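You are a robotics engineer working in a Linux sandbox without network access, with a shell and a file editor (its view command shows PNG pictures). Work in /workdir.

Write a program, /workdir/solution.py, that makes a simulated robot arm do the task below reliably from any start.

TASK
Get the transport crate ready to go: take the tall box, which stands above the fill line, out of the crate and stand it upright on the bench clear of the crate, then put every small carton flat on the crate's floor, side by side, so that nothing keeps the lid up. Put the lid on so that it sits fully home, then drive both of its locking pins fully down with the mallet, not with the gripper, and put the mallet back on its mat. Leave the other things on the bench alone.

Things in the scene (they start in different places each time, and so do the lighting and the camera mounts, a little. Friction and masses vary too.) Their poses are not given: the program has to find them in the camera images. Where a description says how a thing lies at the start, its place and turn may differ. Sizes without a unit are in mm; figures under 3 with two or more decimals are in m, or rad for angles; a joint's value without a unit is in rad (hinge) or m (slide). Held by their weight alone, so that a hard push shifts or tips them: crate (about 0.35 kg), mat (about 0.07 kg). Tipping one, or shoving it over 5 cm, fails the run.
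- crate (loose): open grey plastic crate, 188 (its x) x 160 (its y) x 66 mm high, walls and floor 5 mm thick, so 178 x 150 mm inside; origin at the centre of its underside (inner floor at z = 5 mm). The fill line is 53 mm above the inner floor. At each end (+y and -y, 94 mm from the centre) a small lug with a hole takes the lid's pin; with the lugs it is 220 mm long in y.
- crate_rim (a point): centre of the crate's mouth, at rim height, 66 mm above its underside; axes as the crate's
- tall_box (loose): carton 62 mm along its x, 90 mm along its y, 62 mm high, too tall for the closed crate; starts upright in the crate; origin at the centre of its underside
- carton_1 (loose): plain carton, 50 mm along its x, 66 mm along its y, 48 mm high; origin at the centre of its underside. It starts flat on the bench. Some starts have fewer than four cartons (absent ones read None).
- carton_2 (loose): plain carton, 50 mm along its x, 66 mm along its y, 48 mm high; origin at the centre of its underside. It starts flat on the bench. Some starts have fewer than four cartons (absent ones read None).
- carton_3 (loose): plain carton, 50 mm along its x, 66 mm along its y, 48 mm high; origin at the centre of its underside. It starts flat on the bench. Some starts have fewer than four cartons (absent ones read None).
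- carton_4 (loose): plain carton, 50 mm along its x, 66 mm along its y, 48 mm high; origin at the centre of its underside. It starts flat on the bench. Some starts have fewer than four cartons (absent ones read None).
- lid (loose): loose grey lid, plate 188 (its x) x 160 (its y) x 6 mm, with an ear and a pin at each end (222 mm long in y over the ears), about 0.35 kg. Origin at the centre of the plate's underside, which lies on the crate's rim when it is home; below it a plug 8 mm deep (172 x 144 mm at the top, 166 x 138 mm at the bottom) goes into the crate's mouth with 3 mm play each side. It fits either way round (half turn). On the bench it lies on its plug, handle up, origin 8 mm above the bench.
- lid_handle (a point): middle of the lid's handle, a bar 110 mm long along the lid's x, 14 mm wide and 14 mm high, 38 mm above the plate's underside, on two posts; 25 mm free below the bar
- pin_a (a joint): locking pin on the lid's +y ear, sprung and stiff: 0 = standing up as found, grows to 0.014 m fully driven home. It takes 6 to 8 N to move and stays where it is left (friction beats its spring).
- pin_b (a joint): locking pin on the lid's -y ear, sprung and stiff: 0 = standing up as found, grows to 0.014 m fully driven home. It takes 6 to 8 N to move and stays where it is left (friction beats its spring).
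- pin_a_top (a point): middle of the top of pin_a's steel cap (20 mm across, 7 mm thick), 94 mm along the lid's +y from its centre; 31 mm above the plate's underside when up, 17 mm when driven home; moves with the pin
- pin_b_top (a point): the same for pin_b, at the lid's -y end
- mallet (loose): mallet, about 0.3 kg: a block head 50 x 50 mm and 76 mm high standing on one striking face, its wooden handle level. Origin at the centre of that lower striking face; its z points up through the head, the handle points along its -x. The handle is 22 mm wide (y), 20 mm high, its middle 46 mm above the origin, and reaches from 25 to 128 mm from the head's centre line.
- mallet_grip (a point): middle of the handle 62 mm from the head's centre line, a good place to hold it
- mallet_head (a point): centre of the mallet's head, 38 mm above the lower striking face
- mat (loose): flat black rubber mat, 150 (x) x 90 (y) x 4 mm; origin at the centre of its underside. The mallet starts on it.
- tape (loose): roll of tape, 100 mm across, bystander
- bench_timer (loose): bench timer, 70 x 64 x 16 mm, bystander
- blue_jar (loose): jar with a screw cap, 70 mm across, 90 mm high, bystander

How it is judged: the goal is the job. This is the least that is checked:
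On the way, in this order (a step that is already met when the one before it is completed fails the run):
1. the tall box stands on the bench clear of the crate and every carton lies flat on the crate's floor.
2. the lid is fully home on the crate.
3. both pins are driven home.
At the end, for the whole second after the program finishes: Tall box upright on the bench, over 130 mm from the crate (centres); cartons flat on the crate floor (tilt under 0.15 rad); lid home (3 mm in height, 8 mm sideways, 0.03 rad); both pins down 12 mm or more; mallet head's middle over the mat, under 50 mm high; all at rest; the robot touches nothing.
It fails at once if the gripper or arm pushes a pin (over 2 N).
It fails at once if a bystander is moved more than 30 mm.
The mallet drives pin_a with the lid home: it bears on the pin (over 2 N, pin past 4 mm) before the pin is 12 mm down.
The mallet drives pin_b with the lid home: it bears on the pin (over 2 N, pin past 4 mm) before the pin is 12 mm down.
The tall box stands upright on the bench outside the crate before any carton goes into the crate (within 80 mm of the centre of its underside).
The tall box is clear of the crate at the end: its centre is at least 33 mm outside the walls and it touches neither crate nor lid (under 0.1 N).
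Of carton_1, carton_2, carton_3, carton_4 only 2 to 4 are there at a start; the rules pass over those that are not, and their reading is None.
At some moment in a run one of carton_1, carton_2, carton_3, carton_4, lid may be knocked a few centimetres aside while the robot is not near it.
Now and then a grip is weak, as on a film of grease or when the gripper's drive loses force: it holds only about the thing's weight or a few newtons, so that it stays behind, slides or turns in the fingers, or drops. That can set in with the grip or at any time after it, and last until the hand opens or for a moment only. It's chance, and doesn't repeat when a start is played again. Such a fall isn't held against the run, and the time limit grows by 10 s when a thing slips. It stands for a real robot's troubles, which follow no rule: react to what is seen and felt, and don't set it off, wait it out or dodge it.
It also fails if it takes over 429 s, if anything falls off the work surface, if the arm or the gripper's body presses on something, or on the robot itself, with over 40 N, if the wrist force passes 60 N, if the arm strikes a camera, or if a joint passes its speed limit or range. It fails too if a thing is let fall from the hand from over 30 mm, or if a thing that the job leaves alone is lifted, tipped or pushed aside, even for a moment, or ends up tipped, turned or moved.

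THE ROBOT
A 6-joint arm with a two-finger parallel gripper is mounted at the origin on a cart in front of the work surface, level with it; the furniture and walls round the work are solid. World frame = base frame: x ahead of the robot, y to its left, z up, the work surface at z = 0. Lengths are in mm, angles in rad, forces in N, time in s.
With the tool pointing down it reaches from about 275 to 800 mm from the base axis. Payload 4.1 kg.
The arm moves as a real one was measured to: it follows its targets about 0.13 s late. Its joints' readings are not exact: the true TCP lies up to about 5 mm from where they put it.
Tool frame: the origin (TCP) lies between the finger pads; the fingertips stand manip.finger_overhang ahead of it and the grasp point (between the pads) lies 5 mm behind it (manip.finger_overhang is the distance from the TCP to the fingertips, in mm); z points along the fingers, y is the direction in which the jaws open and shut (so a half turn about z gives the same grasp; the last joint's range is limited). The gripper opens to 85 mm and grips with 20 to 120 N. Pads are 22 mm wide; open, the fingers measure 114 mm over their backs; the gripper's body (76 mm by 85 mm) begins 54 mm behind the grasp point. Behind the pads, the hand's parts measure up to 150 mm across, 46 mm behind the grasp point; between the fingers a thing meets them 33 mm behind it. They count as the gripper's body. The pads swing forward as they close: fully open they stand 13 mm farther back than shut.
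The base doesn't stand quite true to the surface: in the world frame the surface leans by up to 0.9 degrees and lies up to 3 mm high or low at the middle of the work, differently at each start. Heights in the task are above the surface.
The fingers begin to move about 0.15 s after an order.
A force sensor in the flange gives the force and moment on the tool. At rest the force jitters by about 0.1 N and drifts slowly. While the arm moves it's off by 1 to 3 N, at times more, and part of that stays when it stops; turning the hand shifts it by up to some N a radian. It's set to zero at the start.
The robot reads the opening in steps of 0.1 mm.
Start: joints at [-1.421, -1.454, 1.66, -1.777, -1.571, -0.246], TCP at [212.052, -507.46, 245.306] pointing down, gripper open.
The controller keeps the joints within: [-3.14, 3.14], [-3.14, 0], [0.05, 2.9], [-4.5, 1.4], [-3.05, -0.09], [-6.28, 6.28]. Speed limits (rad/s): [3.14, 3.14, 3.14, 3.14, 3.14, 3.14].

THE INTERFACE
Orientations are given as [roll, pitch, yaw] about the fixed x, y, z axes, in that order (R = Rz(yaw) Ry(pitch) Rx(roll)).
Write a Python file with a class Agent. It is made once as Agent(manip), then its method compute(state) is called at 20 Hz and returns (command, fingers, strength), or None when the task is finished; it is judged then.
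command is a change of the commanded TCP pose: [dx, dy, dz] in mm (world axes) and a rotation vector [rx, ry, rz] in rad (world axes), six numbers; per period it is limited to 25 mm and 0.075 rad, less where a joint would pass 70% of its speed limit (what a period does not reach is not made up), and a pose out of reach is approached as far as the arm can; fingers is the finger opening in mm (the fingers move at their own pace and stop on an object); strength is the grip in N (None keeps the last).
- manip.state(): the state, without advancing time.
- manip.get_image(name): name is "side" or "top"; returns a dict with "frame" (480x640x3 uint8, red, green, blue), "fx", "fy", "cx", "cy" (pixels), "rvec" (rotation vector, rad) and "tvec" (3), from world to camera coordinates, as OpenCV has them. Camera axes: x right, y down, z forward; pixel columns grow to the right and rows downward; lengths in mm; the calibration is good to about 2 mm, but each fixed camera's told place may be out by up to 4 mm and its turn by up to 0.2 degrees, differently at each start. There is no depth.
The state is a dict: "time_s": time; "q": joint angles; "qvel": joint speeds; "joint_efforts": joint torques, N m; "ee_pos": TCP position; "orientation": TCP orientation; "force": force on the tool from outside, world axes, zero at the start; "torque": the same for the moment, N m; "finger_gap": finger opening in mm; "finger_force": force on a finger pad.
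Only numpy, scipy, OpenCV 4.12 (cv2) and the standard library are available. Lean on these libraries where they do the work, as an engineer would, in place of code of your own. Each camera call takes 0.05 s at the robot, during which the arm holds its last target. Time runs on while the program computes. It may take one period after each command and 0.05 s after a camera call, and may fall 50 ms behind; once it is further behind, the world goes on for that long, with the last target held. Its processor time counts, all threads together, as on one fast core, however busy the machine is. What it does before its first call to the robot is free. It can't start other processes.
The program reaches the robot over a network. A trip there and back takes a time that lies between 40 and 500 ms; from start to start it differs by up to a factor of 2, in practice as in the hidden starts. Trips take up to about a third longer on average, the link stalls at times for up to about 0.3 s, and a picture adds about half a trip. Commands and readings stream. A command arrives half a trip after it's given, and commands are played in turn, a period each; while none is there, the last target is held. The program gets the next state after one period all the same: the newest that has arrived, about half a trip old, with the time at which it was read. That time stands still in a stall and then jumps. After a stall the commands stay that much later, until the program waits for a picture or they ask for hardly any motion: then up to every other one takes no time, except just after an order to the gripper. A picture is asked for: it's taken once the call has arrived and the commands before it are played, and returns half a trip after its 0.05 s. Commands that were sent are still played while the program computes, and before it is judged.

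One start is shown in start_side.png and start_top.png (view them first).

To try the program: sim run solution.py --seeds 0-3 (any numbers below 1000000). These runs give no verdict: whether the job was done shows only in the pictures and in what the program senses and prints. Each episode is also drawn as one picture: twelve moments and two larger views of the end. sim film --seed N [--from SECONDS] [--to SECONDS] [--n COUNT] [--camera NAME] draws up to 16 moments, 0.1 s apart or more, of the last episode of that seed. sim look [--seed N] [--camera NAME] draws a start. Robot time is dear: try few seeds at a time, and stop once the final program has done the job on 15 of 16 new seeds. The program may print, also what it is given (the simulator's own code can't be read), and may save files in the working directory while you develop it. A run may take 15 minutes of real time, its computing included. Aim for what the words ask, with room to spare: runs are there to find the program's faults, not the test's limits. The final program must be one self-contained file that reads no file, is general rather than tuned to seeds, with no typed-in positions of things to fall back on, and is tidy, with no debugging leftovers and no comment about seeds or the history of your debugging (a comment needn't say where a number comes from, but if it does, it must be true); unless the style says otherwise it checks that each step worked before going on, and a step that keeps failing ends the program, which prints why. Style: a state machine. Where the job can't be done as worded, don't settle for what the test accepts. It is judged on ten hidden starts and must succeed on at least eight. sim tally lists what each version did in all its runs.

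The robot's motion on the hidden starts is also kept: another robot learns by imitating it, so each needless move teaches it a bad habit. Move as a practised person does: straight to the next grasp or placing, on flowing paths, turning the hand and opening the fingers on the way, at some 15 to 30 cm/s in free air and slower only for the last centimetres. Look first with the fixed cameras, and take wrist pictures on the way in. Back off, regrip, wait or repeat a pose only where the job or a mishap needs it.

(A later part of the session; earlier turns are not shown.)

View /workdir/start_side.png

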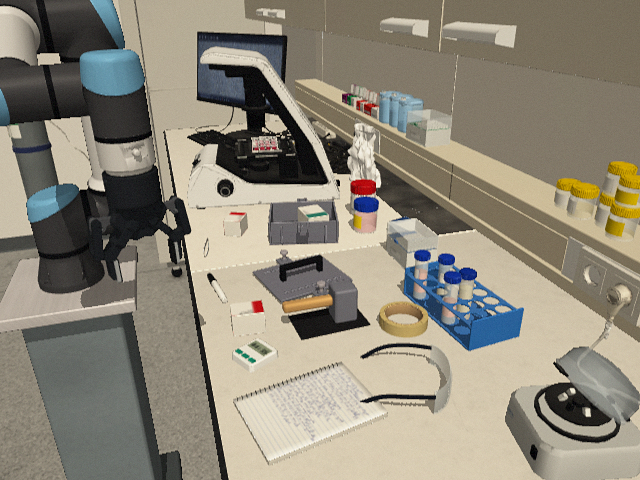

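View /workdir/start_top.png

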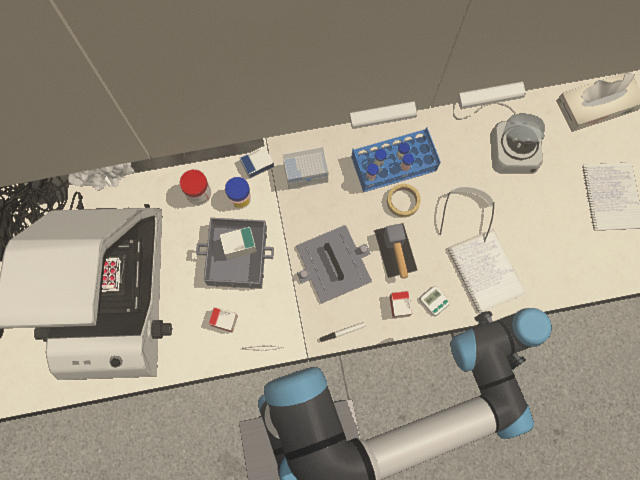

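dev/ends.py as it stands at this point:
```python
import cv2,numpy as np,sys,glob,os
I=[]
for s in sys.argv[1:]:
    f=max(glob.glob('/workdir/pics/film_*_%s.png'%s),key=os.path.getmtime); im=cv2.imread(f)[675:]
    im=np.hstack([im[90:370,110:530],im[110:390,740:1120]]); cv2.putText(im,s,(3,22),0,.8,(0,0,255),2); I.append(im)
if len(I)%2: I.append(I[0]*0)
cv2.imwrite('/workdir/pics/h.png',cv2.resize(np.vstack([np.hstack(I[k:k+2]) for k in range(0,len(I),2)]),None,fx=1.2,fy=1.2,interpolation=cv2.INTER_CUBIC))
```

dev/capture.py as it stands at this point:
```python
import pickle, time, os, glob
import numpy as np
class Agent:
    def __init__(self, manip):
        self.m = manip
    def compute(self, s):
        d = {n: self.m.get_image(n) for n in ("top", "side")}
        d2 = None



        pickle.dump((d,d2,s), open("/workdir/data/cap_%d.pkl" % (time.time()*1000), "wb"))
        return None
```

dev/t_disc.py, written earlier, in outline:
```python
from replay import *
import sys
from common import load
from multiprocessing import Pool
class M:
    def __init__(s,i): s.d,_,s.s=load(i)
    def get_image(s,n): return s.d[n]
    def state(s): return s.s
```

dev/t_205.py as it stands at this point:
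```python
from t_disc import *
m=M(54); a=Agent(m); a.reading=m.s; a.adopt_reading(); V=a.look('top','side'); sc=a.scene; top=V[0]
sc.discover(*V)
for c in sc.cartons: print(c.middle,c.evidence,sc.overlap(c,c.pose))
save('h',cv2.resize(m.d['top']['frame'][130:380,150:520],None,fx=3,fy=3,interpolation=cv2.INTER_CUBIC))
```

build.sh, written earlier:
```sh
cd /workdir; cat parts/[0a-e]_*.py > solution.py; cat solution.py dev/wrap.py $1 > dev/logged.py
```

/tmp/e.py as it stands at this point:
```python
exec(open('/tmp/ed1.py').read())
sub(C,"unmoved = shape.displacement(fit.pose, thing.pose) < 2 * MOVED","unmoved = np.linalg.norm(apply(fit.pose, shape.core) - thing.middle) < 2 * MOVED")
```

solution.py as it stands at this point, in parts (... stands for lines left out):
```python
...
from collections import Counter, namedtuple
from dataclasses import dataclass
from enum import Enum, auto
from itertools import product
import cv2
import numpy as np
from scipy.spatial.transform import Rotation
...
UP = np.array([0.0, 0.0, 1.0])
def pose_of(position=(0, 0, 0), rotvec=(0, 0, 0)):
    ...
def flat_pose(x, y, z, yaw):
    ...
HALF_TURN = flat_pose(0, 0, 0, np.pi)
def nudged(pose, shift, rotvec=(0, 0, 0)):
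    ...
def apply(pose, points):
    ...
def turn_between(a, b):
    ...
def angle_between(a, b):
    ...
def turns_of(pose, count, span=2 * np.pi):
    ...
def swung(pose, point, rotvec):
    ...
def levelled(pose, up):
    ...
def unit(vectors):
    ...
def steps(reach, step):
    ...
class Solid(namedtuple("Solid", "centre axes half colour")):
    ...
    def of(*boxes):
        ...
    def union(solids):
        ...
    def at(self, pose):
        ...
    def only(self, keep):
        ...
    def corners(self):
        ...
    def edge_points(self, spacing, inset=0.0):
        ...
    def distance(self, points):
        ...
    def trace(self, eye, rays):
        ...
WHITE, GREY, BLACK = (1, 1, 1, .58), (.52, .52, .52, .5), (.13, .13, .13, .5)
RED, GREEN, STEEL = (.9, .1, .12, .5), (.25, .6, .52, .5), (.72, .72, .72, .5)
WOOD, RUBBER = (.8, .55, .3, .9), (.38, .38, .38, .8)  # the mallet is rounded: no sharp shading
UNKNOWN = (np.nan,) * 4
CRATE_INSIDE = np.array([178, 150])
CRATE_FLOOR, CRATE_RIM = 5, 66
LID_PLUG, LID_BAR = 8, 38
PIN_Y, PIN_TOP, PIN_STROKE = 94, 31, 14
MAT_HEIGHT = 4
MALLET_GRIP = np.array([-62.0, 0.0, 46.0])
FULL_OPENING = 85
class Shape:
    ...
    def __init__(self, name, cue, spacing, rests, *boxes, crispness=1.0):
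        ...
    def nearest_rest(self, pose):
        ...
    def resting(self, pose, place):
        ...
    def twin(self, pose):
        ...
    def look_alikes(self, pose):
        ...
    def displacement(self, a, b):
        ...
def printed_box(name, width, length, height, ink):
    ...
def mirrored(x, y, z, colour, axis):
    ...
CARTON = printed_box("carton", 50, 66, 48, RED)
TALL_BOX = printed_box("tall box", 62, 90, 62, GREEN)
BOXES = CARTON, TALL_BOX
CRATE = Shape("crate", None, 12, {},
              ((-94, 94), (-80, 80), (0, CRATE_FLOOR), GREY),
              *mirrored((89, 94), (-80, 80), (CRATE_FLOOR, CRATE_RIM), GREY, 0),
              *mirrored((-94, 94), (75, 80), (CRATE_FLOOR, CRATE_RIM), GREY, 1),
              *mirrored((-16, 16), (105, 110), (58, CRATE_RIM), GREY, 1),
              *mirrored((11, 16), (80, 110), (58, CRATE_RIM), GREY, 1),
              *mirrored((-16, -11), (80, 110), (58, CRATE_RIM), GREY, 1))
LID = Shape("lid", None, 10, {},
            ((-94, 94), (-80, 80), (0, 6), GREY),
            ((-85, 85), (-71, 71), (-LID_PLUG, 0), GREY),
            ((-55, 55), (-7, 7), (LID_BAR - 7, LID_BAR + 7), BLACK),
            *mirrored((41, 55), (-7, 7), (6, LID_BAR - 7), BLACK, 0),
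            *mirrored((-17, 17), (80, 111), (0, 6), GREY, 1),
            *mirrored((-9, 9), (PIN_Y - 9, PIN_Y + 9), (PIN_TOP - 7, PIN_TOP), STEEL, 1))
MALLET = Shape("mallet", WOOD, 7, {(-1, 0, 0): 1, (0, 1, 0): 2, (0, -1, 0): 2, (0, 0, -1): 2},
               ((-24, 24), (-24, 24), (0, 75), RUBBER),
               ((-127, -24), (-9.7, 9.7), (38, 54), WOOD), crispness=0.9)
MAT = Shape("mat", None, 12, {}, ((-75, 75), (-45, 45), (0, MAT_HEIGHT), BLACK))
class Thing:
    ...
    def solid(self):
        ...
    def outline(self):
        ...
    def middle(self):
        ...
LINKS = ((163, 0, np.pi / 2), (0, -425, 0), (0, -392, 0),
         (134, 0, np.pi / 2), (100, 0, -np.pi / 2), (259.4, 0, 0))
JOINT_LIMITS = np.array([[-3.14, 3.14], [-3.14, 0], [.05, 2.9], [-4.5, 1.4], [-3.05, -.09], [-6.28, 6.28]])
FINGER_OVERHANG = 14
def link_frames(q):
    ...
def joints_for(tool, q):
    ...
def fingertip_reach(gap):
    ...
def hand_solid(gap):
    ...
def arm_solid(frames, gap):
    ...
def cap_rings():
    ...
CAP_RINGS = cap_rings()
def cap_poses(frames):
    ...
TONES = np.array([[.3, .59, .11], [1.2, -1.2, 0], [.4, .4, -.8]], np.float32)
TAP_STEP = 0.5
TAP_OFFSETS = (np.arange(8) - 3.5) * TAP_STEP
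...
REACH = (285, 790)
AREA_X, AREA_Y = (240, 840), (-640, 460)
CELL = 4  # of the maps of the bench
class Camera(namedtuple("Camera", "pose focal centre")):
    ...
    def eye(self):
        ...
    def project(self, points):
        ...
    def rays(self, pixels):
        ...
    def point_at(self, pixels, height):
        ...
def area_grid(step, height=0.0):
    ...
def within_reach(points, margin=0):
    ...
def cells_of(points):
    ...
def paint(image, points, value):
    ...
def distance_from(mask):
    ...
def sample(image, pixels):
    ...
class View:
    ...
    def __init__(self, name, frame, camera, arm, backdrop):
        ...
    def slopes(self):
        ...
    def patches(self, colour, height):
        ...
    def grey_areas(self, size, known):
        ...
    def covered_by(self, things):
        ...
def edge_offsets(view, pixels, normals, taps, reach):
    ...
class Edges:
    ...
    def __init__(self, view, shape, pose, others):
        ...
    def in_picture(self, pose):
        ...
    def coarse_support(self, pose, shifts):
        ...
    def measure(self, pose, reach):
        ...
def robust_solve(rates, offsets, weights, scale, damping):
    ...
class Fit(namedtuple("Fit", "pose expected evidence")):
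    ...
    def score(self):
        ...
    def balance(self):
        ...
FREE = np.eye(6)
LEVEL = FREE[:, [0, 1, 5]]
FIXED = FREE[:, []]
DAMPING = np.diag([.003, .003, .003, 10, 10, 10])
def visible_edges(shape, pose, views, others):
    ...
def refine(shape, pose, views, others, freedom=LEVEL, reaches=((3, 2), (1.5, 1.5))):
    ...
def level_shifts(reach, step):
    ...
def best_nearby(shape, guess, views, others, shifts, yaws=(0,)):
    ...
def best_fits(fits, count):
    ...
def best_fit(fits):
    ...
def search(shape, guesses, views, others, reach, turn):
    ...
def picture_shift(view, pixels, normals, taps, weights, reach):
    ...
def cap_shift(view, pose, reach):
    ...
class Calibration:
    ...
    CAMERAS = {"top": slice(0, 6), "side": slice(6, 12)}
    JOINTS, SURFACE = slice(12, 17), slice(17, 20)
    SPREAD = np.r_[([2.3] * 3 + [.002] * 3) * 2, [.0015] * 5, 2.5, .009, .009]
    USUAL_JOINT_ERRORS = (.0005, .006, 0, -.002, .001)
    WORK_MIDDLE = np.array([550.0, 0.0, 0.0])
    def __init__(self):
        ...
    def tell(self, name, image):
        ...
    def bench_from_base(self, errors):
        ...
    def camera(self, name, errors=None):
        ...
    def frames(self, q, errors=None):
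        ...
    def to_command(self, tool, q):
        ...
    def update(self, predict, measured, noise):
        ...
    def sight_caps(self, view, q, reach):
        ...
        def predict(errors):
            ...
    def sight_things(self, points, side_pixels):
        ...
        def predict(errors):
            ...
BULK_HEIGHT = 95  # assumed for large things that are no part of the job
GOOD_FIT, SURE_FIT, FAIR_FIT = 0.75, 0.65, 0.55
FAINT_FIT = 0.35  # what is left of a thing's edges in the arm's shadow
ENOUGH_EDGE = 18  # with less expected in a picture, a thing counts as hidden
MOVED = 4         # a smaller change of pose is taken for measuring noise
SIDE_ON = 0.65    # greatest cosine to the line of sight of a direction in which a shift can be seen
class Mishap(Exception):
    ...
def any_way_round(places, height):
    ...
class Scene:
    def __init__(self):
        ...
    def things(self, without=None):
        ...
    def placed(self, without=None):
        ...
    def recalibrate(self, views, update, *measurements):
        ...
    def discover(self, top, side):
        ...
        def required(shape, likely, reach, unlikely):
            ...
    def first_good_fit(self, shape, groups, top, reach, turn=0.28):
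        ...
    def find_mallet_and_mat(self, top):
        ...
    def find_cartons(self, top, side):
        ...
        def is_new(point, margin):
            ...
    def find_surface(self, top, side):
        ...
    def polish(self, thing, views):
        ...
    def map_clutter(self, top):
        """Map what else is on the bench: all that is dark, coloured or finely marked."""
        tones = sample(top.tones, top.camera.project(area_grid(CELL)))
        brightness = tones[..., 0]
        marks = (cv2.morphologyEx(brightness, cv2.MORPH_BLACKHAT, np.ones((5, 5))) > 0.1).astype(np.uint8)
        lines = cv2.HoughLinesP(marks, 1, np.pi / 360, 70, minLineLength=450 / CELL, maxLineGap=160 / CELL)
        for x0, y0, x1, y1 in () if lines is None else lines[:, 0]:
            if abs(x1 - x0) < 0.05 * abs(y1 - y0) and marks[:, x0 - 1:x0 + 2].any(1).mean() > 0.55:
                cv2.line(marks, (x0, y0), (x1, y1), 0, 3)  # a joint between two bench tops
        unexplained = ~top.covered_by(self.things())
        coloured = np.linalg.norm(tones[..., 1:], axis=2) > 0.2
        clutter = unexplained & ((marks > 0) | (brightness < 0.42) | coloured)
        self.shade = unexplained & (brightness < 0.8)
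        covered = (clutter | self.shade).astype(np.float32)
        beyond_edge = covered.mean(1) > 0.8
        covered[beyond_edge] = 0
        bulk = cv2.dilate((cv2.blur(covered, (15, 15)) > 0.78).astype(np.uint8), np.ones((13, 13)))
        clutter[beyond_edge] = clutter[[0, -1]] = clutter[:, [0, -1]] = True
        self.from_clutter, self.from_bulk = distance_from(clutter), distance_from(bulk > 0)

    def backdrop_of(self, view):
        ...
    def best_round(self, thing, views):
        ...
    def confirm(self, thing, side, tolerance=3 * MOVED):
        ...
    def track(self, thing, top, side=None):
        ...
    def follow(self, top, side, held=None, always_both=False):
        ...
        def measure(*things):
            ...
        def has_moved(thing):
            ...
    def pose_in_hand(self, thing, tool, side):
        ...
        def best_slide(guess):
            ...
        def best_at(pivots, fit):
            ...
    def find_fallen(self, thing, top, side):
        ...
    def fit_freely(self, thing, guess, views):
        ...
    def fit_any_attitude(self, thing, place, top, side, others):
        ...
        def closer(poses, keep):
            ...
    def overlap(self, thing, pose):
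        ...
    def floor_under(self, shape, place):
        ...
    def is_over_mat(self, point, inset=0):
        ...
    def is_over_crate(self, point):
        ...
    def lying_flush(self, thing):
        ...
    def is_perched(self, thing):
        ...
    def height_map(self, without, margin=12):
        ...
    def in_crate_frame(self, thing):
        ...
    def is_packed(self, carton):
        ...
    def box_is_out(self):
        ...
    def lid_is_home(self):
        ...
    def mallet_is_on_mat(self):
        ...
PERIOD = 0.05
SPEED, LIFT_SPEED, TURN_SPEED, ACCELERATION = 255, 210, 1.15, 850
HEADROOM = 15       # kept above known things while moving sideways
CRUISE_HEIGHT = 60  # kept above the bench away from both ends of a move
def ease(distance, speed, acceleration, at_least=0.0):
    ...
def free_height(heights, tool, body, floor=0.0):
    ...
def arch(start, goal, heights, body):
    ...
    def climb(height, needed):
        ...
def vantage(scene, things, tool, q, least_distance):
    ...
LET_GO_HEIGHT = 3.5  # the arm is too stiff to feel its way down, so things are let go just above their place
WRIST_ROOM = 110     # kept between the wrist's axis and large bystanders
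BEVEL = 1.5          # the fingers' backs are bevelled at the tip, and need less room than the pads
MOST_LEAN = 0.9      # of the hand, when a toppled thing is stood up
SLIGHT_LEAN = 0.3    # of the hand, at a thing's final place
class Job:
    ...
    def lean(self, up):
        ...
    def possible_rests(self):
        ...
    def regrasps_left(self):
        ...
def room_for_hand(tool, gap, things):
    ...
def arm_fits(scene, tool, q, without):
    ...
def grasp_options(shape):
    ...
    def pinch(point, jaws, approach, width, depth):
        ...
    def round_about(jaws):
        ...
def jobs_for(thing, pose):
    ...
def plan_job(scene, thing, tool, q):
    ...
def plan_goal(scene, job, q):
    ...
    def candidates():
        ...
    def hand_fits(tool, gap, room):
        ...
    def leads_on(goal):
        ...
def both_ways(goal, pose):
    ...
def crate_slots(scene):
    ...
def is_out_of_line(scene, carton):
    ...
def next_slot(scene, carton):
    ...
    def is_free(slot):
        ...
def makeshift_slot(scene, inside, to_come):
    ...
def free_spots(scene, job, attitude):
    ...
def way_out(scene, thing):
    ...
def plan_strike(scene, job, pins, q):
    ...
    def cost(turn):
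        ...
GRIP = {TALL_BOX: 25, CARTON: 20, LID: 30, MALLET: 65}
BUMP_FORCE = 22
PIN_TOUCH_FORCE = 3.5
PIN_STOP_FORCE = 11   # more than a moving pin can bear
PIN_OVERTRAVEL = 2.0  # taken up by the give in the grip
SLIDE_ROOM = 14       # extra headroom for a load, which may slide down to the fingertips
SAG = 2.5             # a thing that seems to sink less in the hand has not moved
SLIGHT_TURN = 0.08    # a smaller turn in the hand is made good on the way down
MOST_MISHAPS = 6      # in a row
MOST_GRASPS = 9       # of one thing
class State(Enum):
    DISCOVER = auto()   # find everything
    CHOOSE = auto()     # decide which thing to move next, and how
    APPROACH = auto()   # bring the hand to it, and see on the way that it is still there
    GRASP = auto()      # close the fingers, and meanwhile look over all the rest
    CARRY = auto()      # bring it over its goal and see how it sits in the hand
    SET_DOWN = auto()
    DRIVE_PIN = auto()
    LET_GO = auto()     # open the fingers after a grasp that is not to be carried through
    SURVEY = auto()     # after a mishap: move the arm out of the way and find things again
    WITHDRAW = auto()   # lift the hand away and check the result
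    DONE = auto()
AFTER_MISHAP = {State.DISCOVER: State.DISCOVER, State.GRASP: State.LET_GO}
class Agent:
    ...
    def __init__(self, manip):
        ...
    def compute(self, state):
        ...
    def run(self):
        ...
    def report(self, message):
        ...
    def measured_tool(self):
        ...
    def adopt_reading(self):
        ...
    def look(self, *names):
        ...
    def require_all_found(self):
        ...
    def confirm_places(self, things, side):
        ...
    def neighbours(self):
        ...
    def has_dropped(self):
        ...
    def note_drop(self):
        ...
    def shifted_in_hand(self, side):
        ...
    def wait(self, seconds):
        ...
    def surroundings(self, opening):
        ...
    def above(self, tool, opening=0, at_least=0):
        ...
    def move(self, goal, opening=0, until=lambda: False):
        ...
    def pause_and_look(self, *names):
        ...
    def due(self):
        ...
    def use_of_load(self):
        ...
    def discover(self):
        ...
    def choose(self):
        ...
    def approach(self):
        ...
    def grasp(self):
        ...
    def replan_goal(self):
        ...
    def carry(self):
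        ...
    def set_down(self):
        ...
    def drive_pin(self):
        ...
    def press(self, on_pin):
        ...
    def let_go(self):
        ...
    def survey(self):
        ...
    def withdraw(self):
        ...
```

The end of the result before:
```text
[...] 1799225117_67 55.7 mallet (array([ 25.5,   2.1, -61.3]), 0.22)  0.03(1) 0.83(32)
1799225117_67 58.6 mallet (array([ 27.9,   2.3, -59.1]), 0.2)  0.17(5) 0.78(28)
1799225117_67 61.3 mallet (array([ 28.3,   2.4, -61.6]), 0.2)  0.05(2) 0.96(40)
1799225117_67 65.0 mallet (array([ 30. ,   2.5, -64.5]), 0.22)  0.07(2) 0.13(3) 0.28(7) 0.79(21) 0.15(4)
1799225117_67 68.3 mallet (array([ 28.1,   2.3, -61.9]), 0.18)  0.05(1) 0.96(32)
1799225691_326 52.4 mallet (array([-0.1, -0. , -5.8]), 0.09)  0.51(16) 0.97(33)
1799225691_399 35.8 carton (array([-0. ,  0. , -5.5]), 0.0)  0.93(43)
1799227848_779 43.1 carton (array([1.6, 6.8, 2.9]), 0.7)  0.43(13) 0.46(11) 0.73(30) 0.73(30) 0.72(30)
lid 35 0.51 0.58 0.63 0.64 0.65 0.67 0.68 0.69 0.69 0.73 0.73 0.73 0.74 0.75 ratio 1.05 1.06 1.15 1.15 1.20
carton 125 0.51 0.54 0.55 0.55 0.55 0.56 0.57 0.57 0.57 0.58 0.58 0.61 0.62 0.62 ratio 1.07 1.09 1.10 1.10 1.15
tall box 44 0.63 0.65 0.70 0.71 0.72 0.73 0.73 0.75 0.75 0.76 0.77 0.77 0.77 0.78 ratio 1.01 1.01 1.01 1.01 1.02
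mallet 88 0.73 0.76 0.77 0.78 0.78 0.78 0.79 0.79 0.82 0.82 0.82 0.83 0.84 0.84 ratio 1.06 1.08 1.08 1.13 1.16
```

```bash
cd /workdir && md5sum solution.py; sim run solution.py --seeds 205,408,500,501 2>&1 | grep -v drawn; sim tally | tail -1; python3 dev/ends.py 205 408 500 501
```

View /workdir/pics/h.png

```text
4b97fc9c805bd67fe7be1ab362c66430  solution.py
seed 205: ran (59.12 s, 1.29 s of it while the program computed)
  peaks (forces smoothed over 0.04 s; joint_speed as a share of its limit): {'wrist_N': 13.08, 'joint_speed': 0.51}
  printed:
    57.7 s, the crate is packed, closed and locked, and the mallet is on its mat
seed 408: ran (83.71 s, 2.27 s of it while the program computed)
  peaks (forces smoothed over 0.04 s; joint_speed as a share of its limit): {'wrist_N': 13.9, 'joint_speed': 0.48}
  printed:
    34.6 s, CARRY: the carton is not where it was
    82.1 s, the crate is packed, closed and locked, and the mallet is on its mat
seed 500: ran (68.17 s, 1.22 s of it while the program computed)
  peaks (forces smoothed over 0.04 s; joint_speed as a share of its limit): {'wrist_N': 12.31, 'joint_speed': 0.51}
  printed:
    30.7 s, the carton has shifted in the fingers
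    66.7 s, the crate is packed, closed and locked, and the mallet is on its mat
seed 501: ran (99.82 s, 10.43 s of it while the program computed)
  peaks (forces smoothed over 0.04 s; joint_speed as a share of its limit): {'wrist_N': 12.6, 'joint_speed': 0.5}
  printed:
    0.8 s, CHOOSE: there is no room to grasp the tall box or to put it down
    3.7 s, CHOOSE: there is no room to grasp the tall box or to put it down
    8.9 s, CHOOSE: there is no room to grasp the tall box or to put it down
    98.4 s, the crate is packed, closed and locked, and the mallet is on its mat
4 run
version 21, solution.py as it stands: 4 runs, on seeds 205,408,500-501; peak wrist force 14 N, highest fall 1 mm, largest shift of a thing to be left alone 0 mm
```

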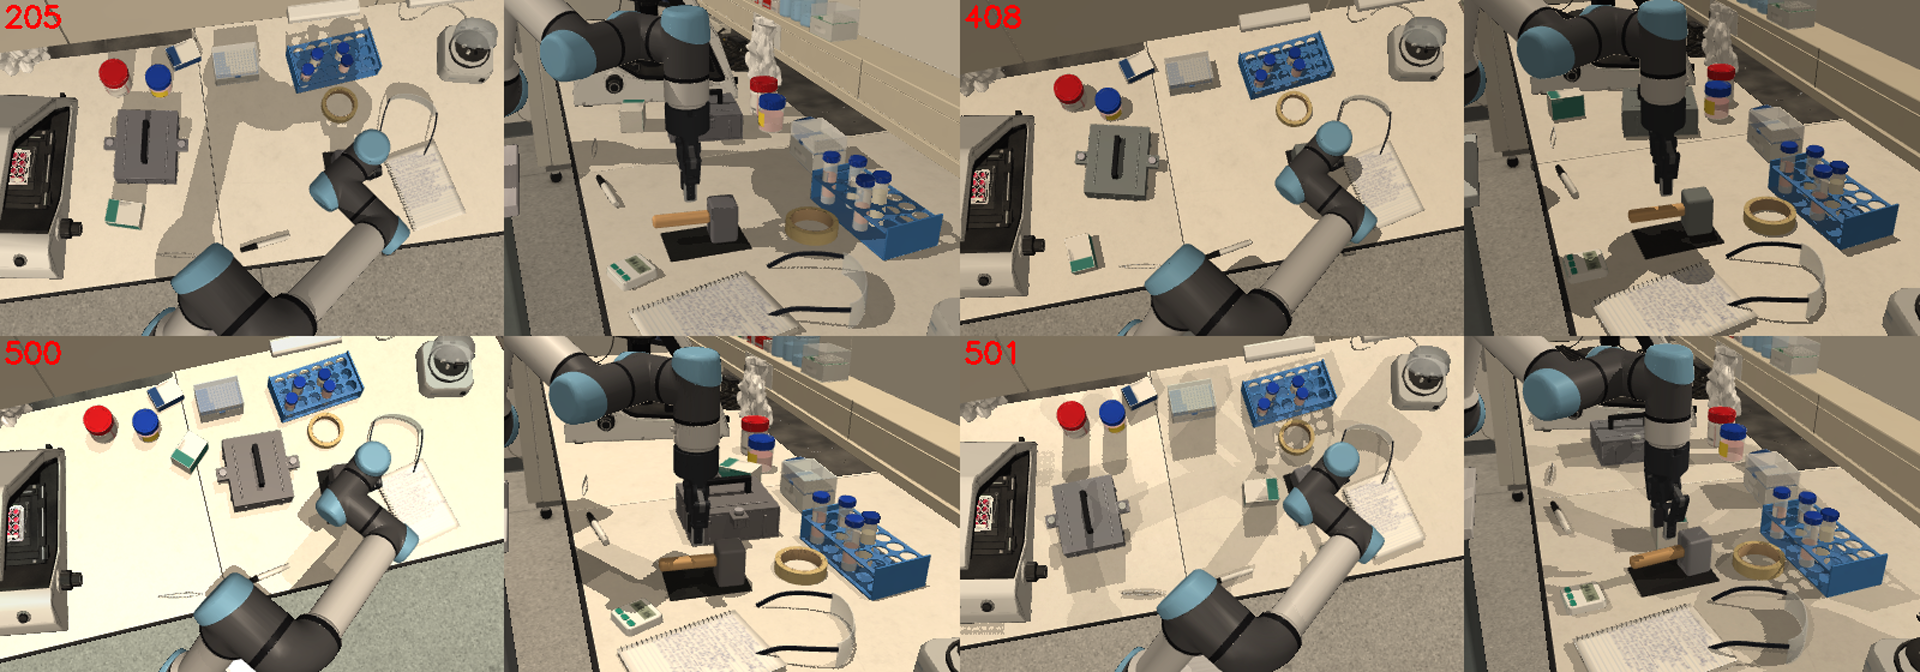

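```bash
cd /workdir && sim run dev/capture.py --seeds 501 | tail -1; mv data/cap_*.pkl data/s75.pkl; cd dev; export OMP_NUM_THREADS=1 OPENBLAS_NUM_THREADS=1; cat > t_205.py <<'EOF'
from t_disc import *
def pic(i):
    m=M(i); a=Agent(m); a.reading=m.s; a.adopt_reading(); V=a.look('top','side'); sc=a.scene; top=V[0]
    sc.discover(*V)
    for cost,job in jobs_for(sc.box,sc.box.pose)[:2]:
        print(i,cost,[round(room_for_hand(sc.box.pose@job.grasp,job.width+2*s,sc.things(sc.box)),1) for s in (3,6,11)],len(list(free_spots(sc,job,sc.box.pose))))
    im=np.clip(sample(top.rgb,top.camera.project(area_grid(CELL/4,0)))*220,0,255).astype(np.uint8); o=im.copy()
    up=lambda x: np.kron(x,np.ones((4,4)))>0
    o[up(sc.shade)]=o[up(sc.shade)]*.7+(0,60,0); o[up(sc.from_bulk==0)]=o[up(sc.from_bulk==0)]*.5+(0,0,120); o[up(sc.from_clutter==0)]=(255,0,0)
    return np.vstack([im[::-1,::-1],o[::-1,::-1]])
save('h',pic(75))
EOF
python3 t_205.py
```

View /workdir/pics/h.png

```text
1 run
75 4.2146848510894035e-08 [np.float64(20.5), np.float64(19.1), np.float64(14.3)] 0
75 0.2400000421468485 [np.float64(21.5), np.float64(20.7), np.float64(15.9)] 0
```

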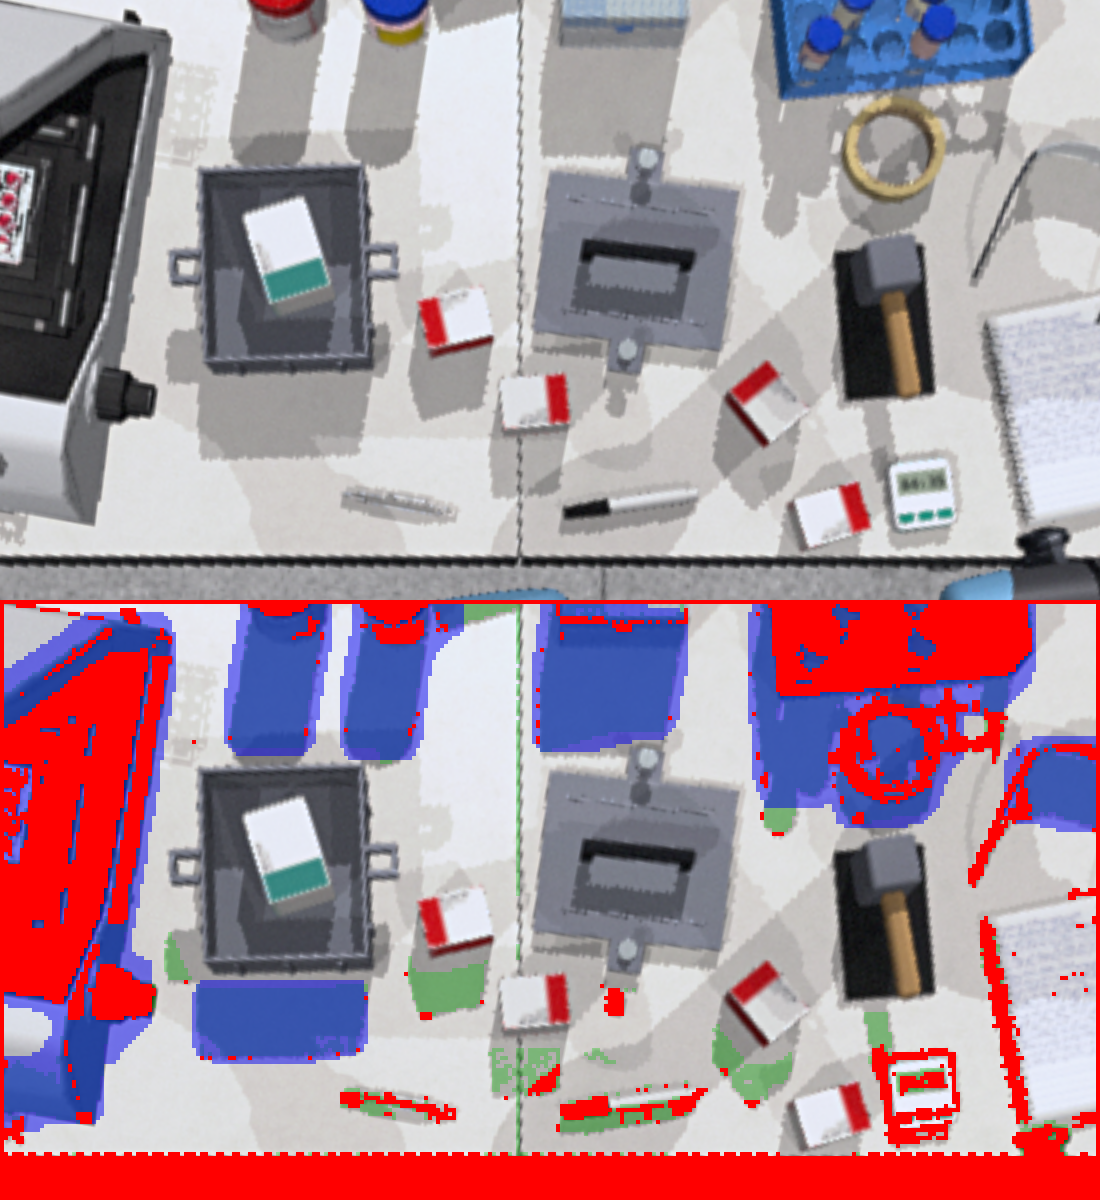

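```bash
cd /workdir && md5sum solution.py && cp solution.py /tmp/before_shade.py && python3 - <<'EOF'
exec(open('/tmp/ed1.py').read())
sub(C,"""        covered = (clutter | self.shade).astype(np.float32)
        beyond_edge = covered.mean(1) > 0.8
        covered[beyond_edge] = 0
""","""        beyond_edge = (clutter | self.shade).mean(1) > 0.8
        clutter[beyond_edge] = False
        _, labels, stats, _ = cv2.connectedComponentsWithStats(clutter.astype(np.uint8))
        sizes = stats[labels, cv2.CC_STAT_AREA]
        # Shade next to something solid may be its grey side; further off it is shadow, with specks on its rim.
        covered = (clutter | self.shade & (distance_from(clutter & (sizes > 12)) < 36)).astype(np.float32)
        clutter &= (sizes > 2) | (distance_from(self.shade & ~clutter) > CELL)
""")
EOF
sh build.sh; python3 -m pyflakes solution.py; cd dev; export OMP_NUM_THREADS=1 OPENBLAS_NUM_THREADS=1; cat > t_map.py <<'EOF'
from t_disc import *
import importlib.util
sp=importlib.util.spec_from_file_location('old','/tmp/before_shade.py'); old=importlib.util.module_from_spec(sp); sys.modules['old']=old; sp.loader.exec_module(old)
def pic(i):
    out=[]; txt='%d'%i
    for A,pj,fs in ((old.Agent,old.plan_job,old.free_spots),(Agent,plan_job,free_spots)):
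        m=M(i); a=A(m); a.reading=m.s; a.adopt_reading(); V=a.look('top','side'); sc=a.scene; top=V[0]; sc.discover(*V)
        o=np.clip(sample(top.rgb,top.camera.project(area_grid(2,0)))*220,0,255).astype(np.uint8)
        up=lambda x: np.kron(x,np.ones((2,2)))>0
        b=up(sc.from_bulk==0); o[b]=o[b]*.5+(0,0,120); o[up(sc.from_clutter==0)]=(255,0,0)
        job,_=pj(sc,sc.box,a.tool,a.q); S=list(fs(sc,job,sc.box.pose)) if job else []
        txt+='  spots %2d %s'%(len(S),job.goal[:2,3].round() if job else None)
        if job:
            c=sc.box.shape.solid.at(job.goal).corners()[0]; cv2.polylines(o,[cv2.convexHull(np.rint(((c[:,:2]-(AREA_X[0],AREA_Y[0]))/2)[:,::-1]).astype(np.int32))],True,(255,0,255),1)
        o=np.ascontiguousarray(o[::-1,::-1][:,:470]); cv2.putText(o,str(i),(3,20),0,.7,(0,160,0),2); out.append(o)
    return txt,out
if __name__=='__main__':
    R=Pool(4).map(pic,range(76),1)
    for t,_ in R: print(t)
    save('h',grid(sum((R[i][1] for i in (75,50,58,67,43,31,36,53,0,9)),[]),4))
    for k in range(3): save('d%d'%k,grid([r[1][1][::1,::1] for r in R[k*25:k*25+25]],5))
EOF
python3 t_map.py
```

View /workdir/pics/h.png

```text
4b97fc9c805bd67fe7be1ab362c66430  solution.py
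0  spots 36 [504. -16.]  spots 36 [504. -16.]
1  spots 36 [ 664. -184.]  spots 36 [ 664. -184.]
2  spots 36 [680. -80.]  spots 36 [680. -80.]
3  spots 34 [392.  40.]  spots 35 [392.  40.]
4  spots 36 [704. -72.]  spots 36 [712. -72.]
5  spots 36 [664. -64.]  spots 36 [664. -64.]
6  spots 36 [400.  -8.]  spots 36 [400.  -8.]
7  spots 36 [656. -16.]  spots 36 [656. -16.]
8  spots 36 [688.   8.]  spots 36 [688.   8.]
9  spots 36 [ 408. -168.]  spots 36 [ 408. -168.]
10  spots 36 [640. -16.]  spots 36 [640. -16.]
11  spots 36 [ 384. -120.]  spots 36 [ 736. -112.]
12  spots 36 [ 408. -192.]  spots 36 [ 408. -192.]
13  spots 15 [344. 240.]  spots 36 [360. -32.]
14  spots 36 [400. -56.]  spots 36 [ 720. -104.]
15  spots 36 [680.   8.]  spots 36 [680.   8.]
16  spots 36 [ 408. -256.]  spots 36 [ 408. -256.]
17  spots 36 [440. 200.]  spots 36 [440. 200.]
18  spots 36 [696. -56.]  spots 36 [696. -56.]
19  spots 36 [688. -48.]  spots 36 [688. -48.]
20  spots 36 [696. -48.]  spots 36 [696. -48.]
21  spots 36 [ 624. -336.]  spots 36 [ 624. -336.]
22  spots 36 [392. 208.]  spots 36 [392. 208.]
23  spots 35 [376. 208.]  spots 36 [376. 208.]
24  spots 36 [704. -64.]  spots 36 [ 416. -256.]
25  spots 36 [440. 184.]  spots 36 [440. 184.]
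26  spots 36 [440. -64.]  spots 36 [440. -64.]
27  spots 36 [416.  -8.]  spots 36 [416.  -8.]
28  spots 36 [696. -32.]  spots 36 [688. -24.]
29  spots 33 [440.  56.]  spots 33 [440.  56.]
30  spots 36 [464. -16.]  spots 36 [464. -16.]
31  spots 36 [416. 208.]  spots 36 [416. 208.]
32  spots 36 [632. -32.]  spots 36 [632. -32.]
33  spots 36 [ 408. -112.]  spots 36 [728. -72.]
34  spots 36 [680. 184.]  spots 36 [680. 184.]
35  spots 36 [400. 184.]  spots 36 [400. 184.]
36  spots  9 [704. -64.]  spots 34 [392.  40.]
37  spots 36 [720. -40.]  spots 36 [720. -40.]
38  spots 36 [656.  -8.]  spots 36 [656.  -8.]
39  spots 36 [648.  -8.]  spots 36 [648.  -8.]
40  spots 36 [392. 168.]  spots 36 [392. 168.]
41  spots 36 [408.  16.]  spots 36 [408.  16.]
42  spots 36 [400.  48.]  spots 36 [400.  48.]
43  spots 30 [400. -80.]  spots 36 [744. -80.]
44  spots 36 [640. -96.]  spots 36 [640. -96.]
45  spots 35 [400. 208.]  spots 36 [400. 208.]
46  spots 36 [440.  -8.]  spots 36 [440.  -8.]
47  spots 36 [704. -32.]  spots 36 [704. -32.]
48  spots 36 [ 680. -176.]  spots 36 [ 680. -176.]
49  spots 36 [ 408. -120.]  spots 36 [ 408. -120.]
50  spots 36 [456. 184.]  spots 36 [456. 184.]
51  spots 36 [424. 192.]  spots 36 [424. 192.]
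52  spots 36 [ 440. -120.]  spots 36 [ 440. -120.]
53  spots 26 [416.  48.]  spots 28 [416.  48.]
54  spots 36 [416. 184.]  spots 36 [416. 184.]
55  spots 36 [664.   8.]  spots 36 [664.   8.]
56  spots 36 [ 672. -192.]  spots 36 [ 672. -192.]
57  spots 36 [ 368. -352.]  spots 36 [ 368. -352.]
58  spots 11 [704. -96.]  spots 36 [408. 208.]
59  spots 36 [384. -16.]  spots 36 [384. -16.]
60  spots 36 [624.  -8.]  spots 36 [624.  -8.]
61  spots 17 [696. -64.]  spots 32 [696. -64.]
62  spots 36 [408.  16.]  spots 36 [408.  16.]
63  spots 36 [416. -32.]  spots 36 [416. -32.]
64  spots 36 [408. 160.]  spots 36 [408. 160.]
65  spots 36 [ 408. -272.]  spots 36 [ 408. -272.]
66  spots 36 [520. 232.]  spots 36 [520. 232.]
67  spots 34 [448. 200.]  spots 36 [448. 144.]
68  spots 36 [ 672. -144.]  spots 36 [ 672. -144.]
69  spots 34 [408. -32.]  spots 36 [408. -32.]
70  spots 36 [648. -48.]  spots 36 [648. -48.]
71  spots 35 [680. -16.]  spots 36 [680. -16.]
72  spots 36 [696. -32.]  spots 36 [696. -32.]
73  spots 36 [680.   0.]  spots 36 [ 736. -168.]
74  spots 36 [ 440. -176.]  spots 36 [ 440. -176.]
75  spots  0 None  spots 34 [648.   0.]
```

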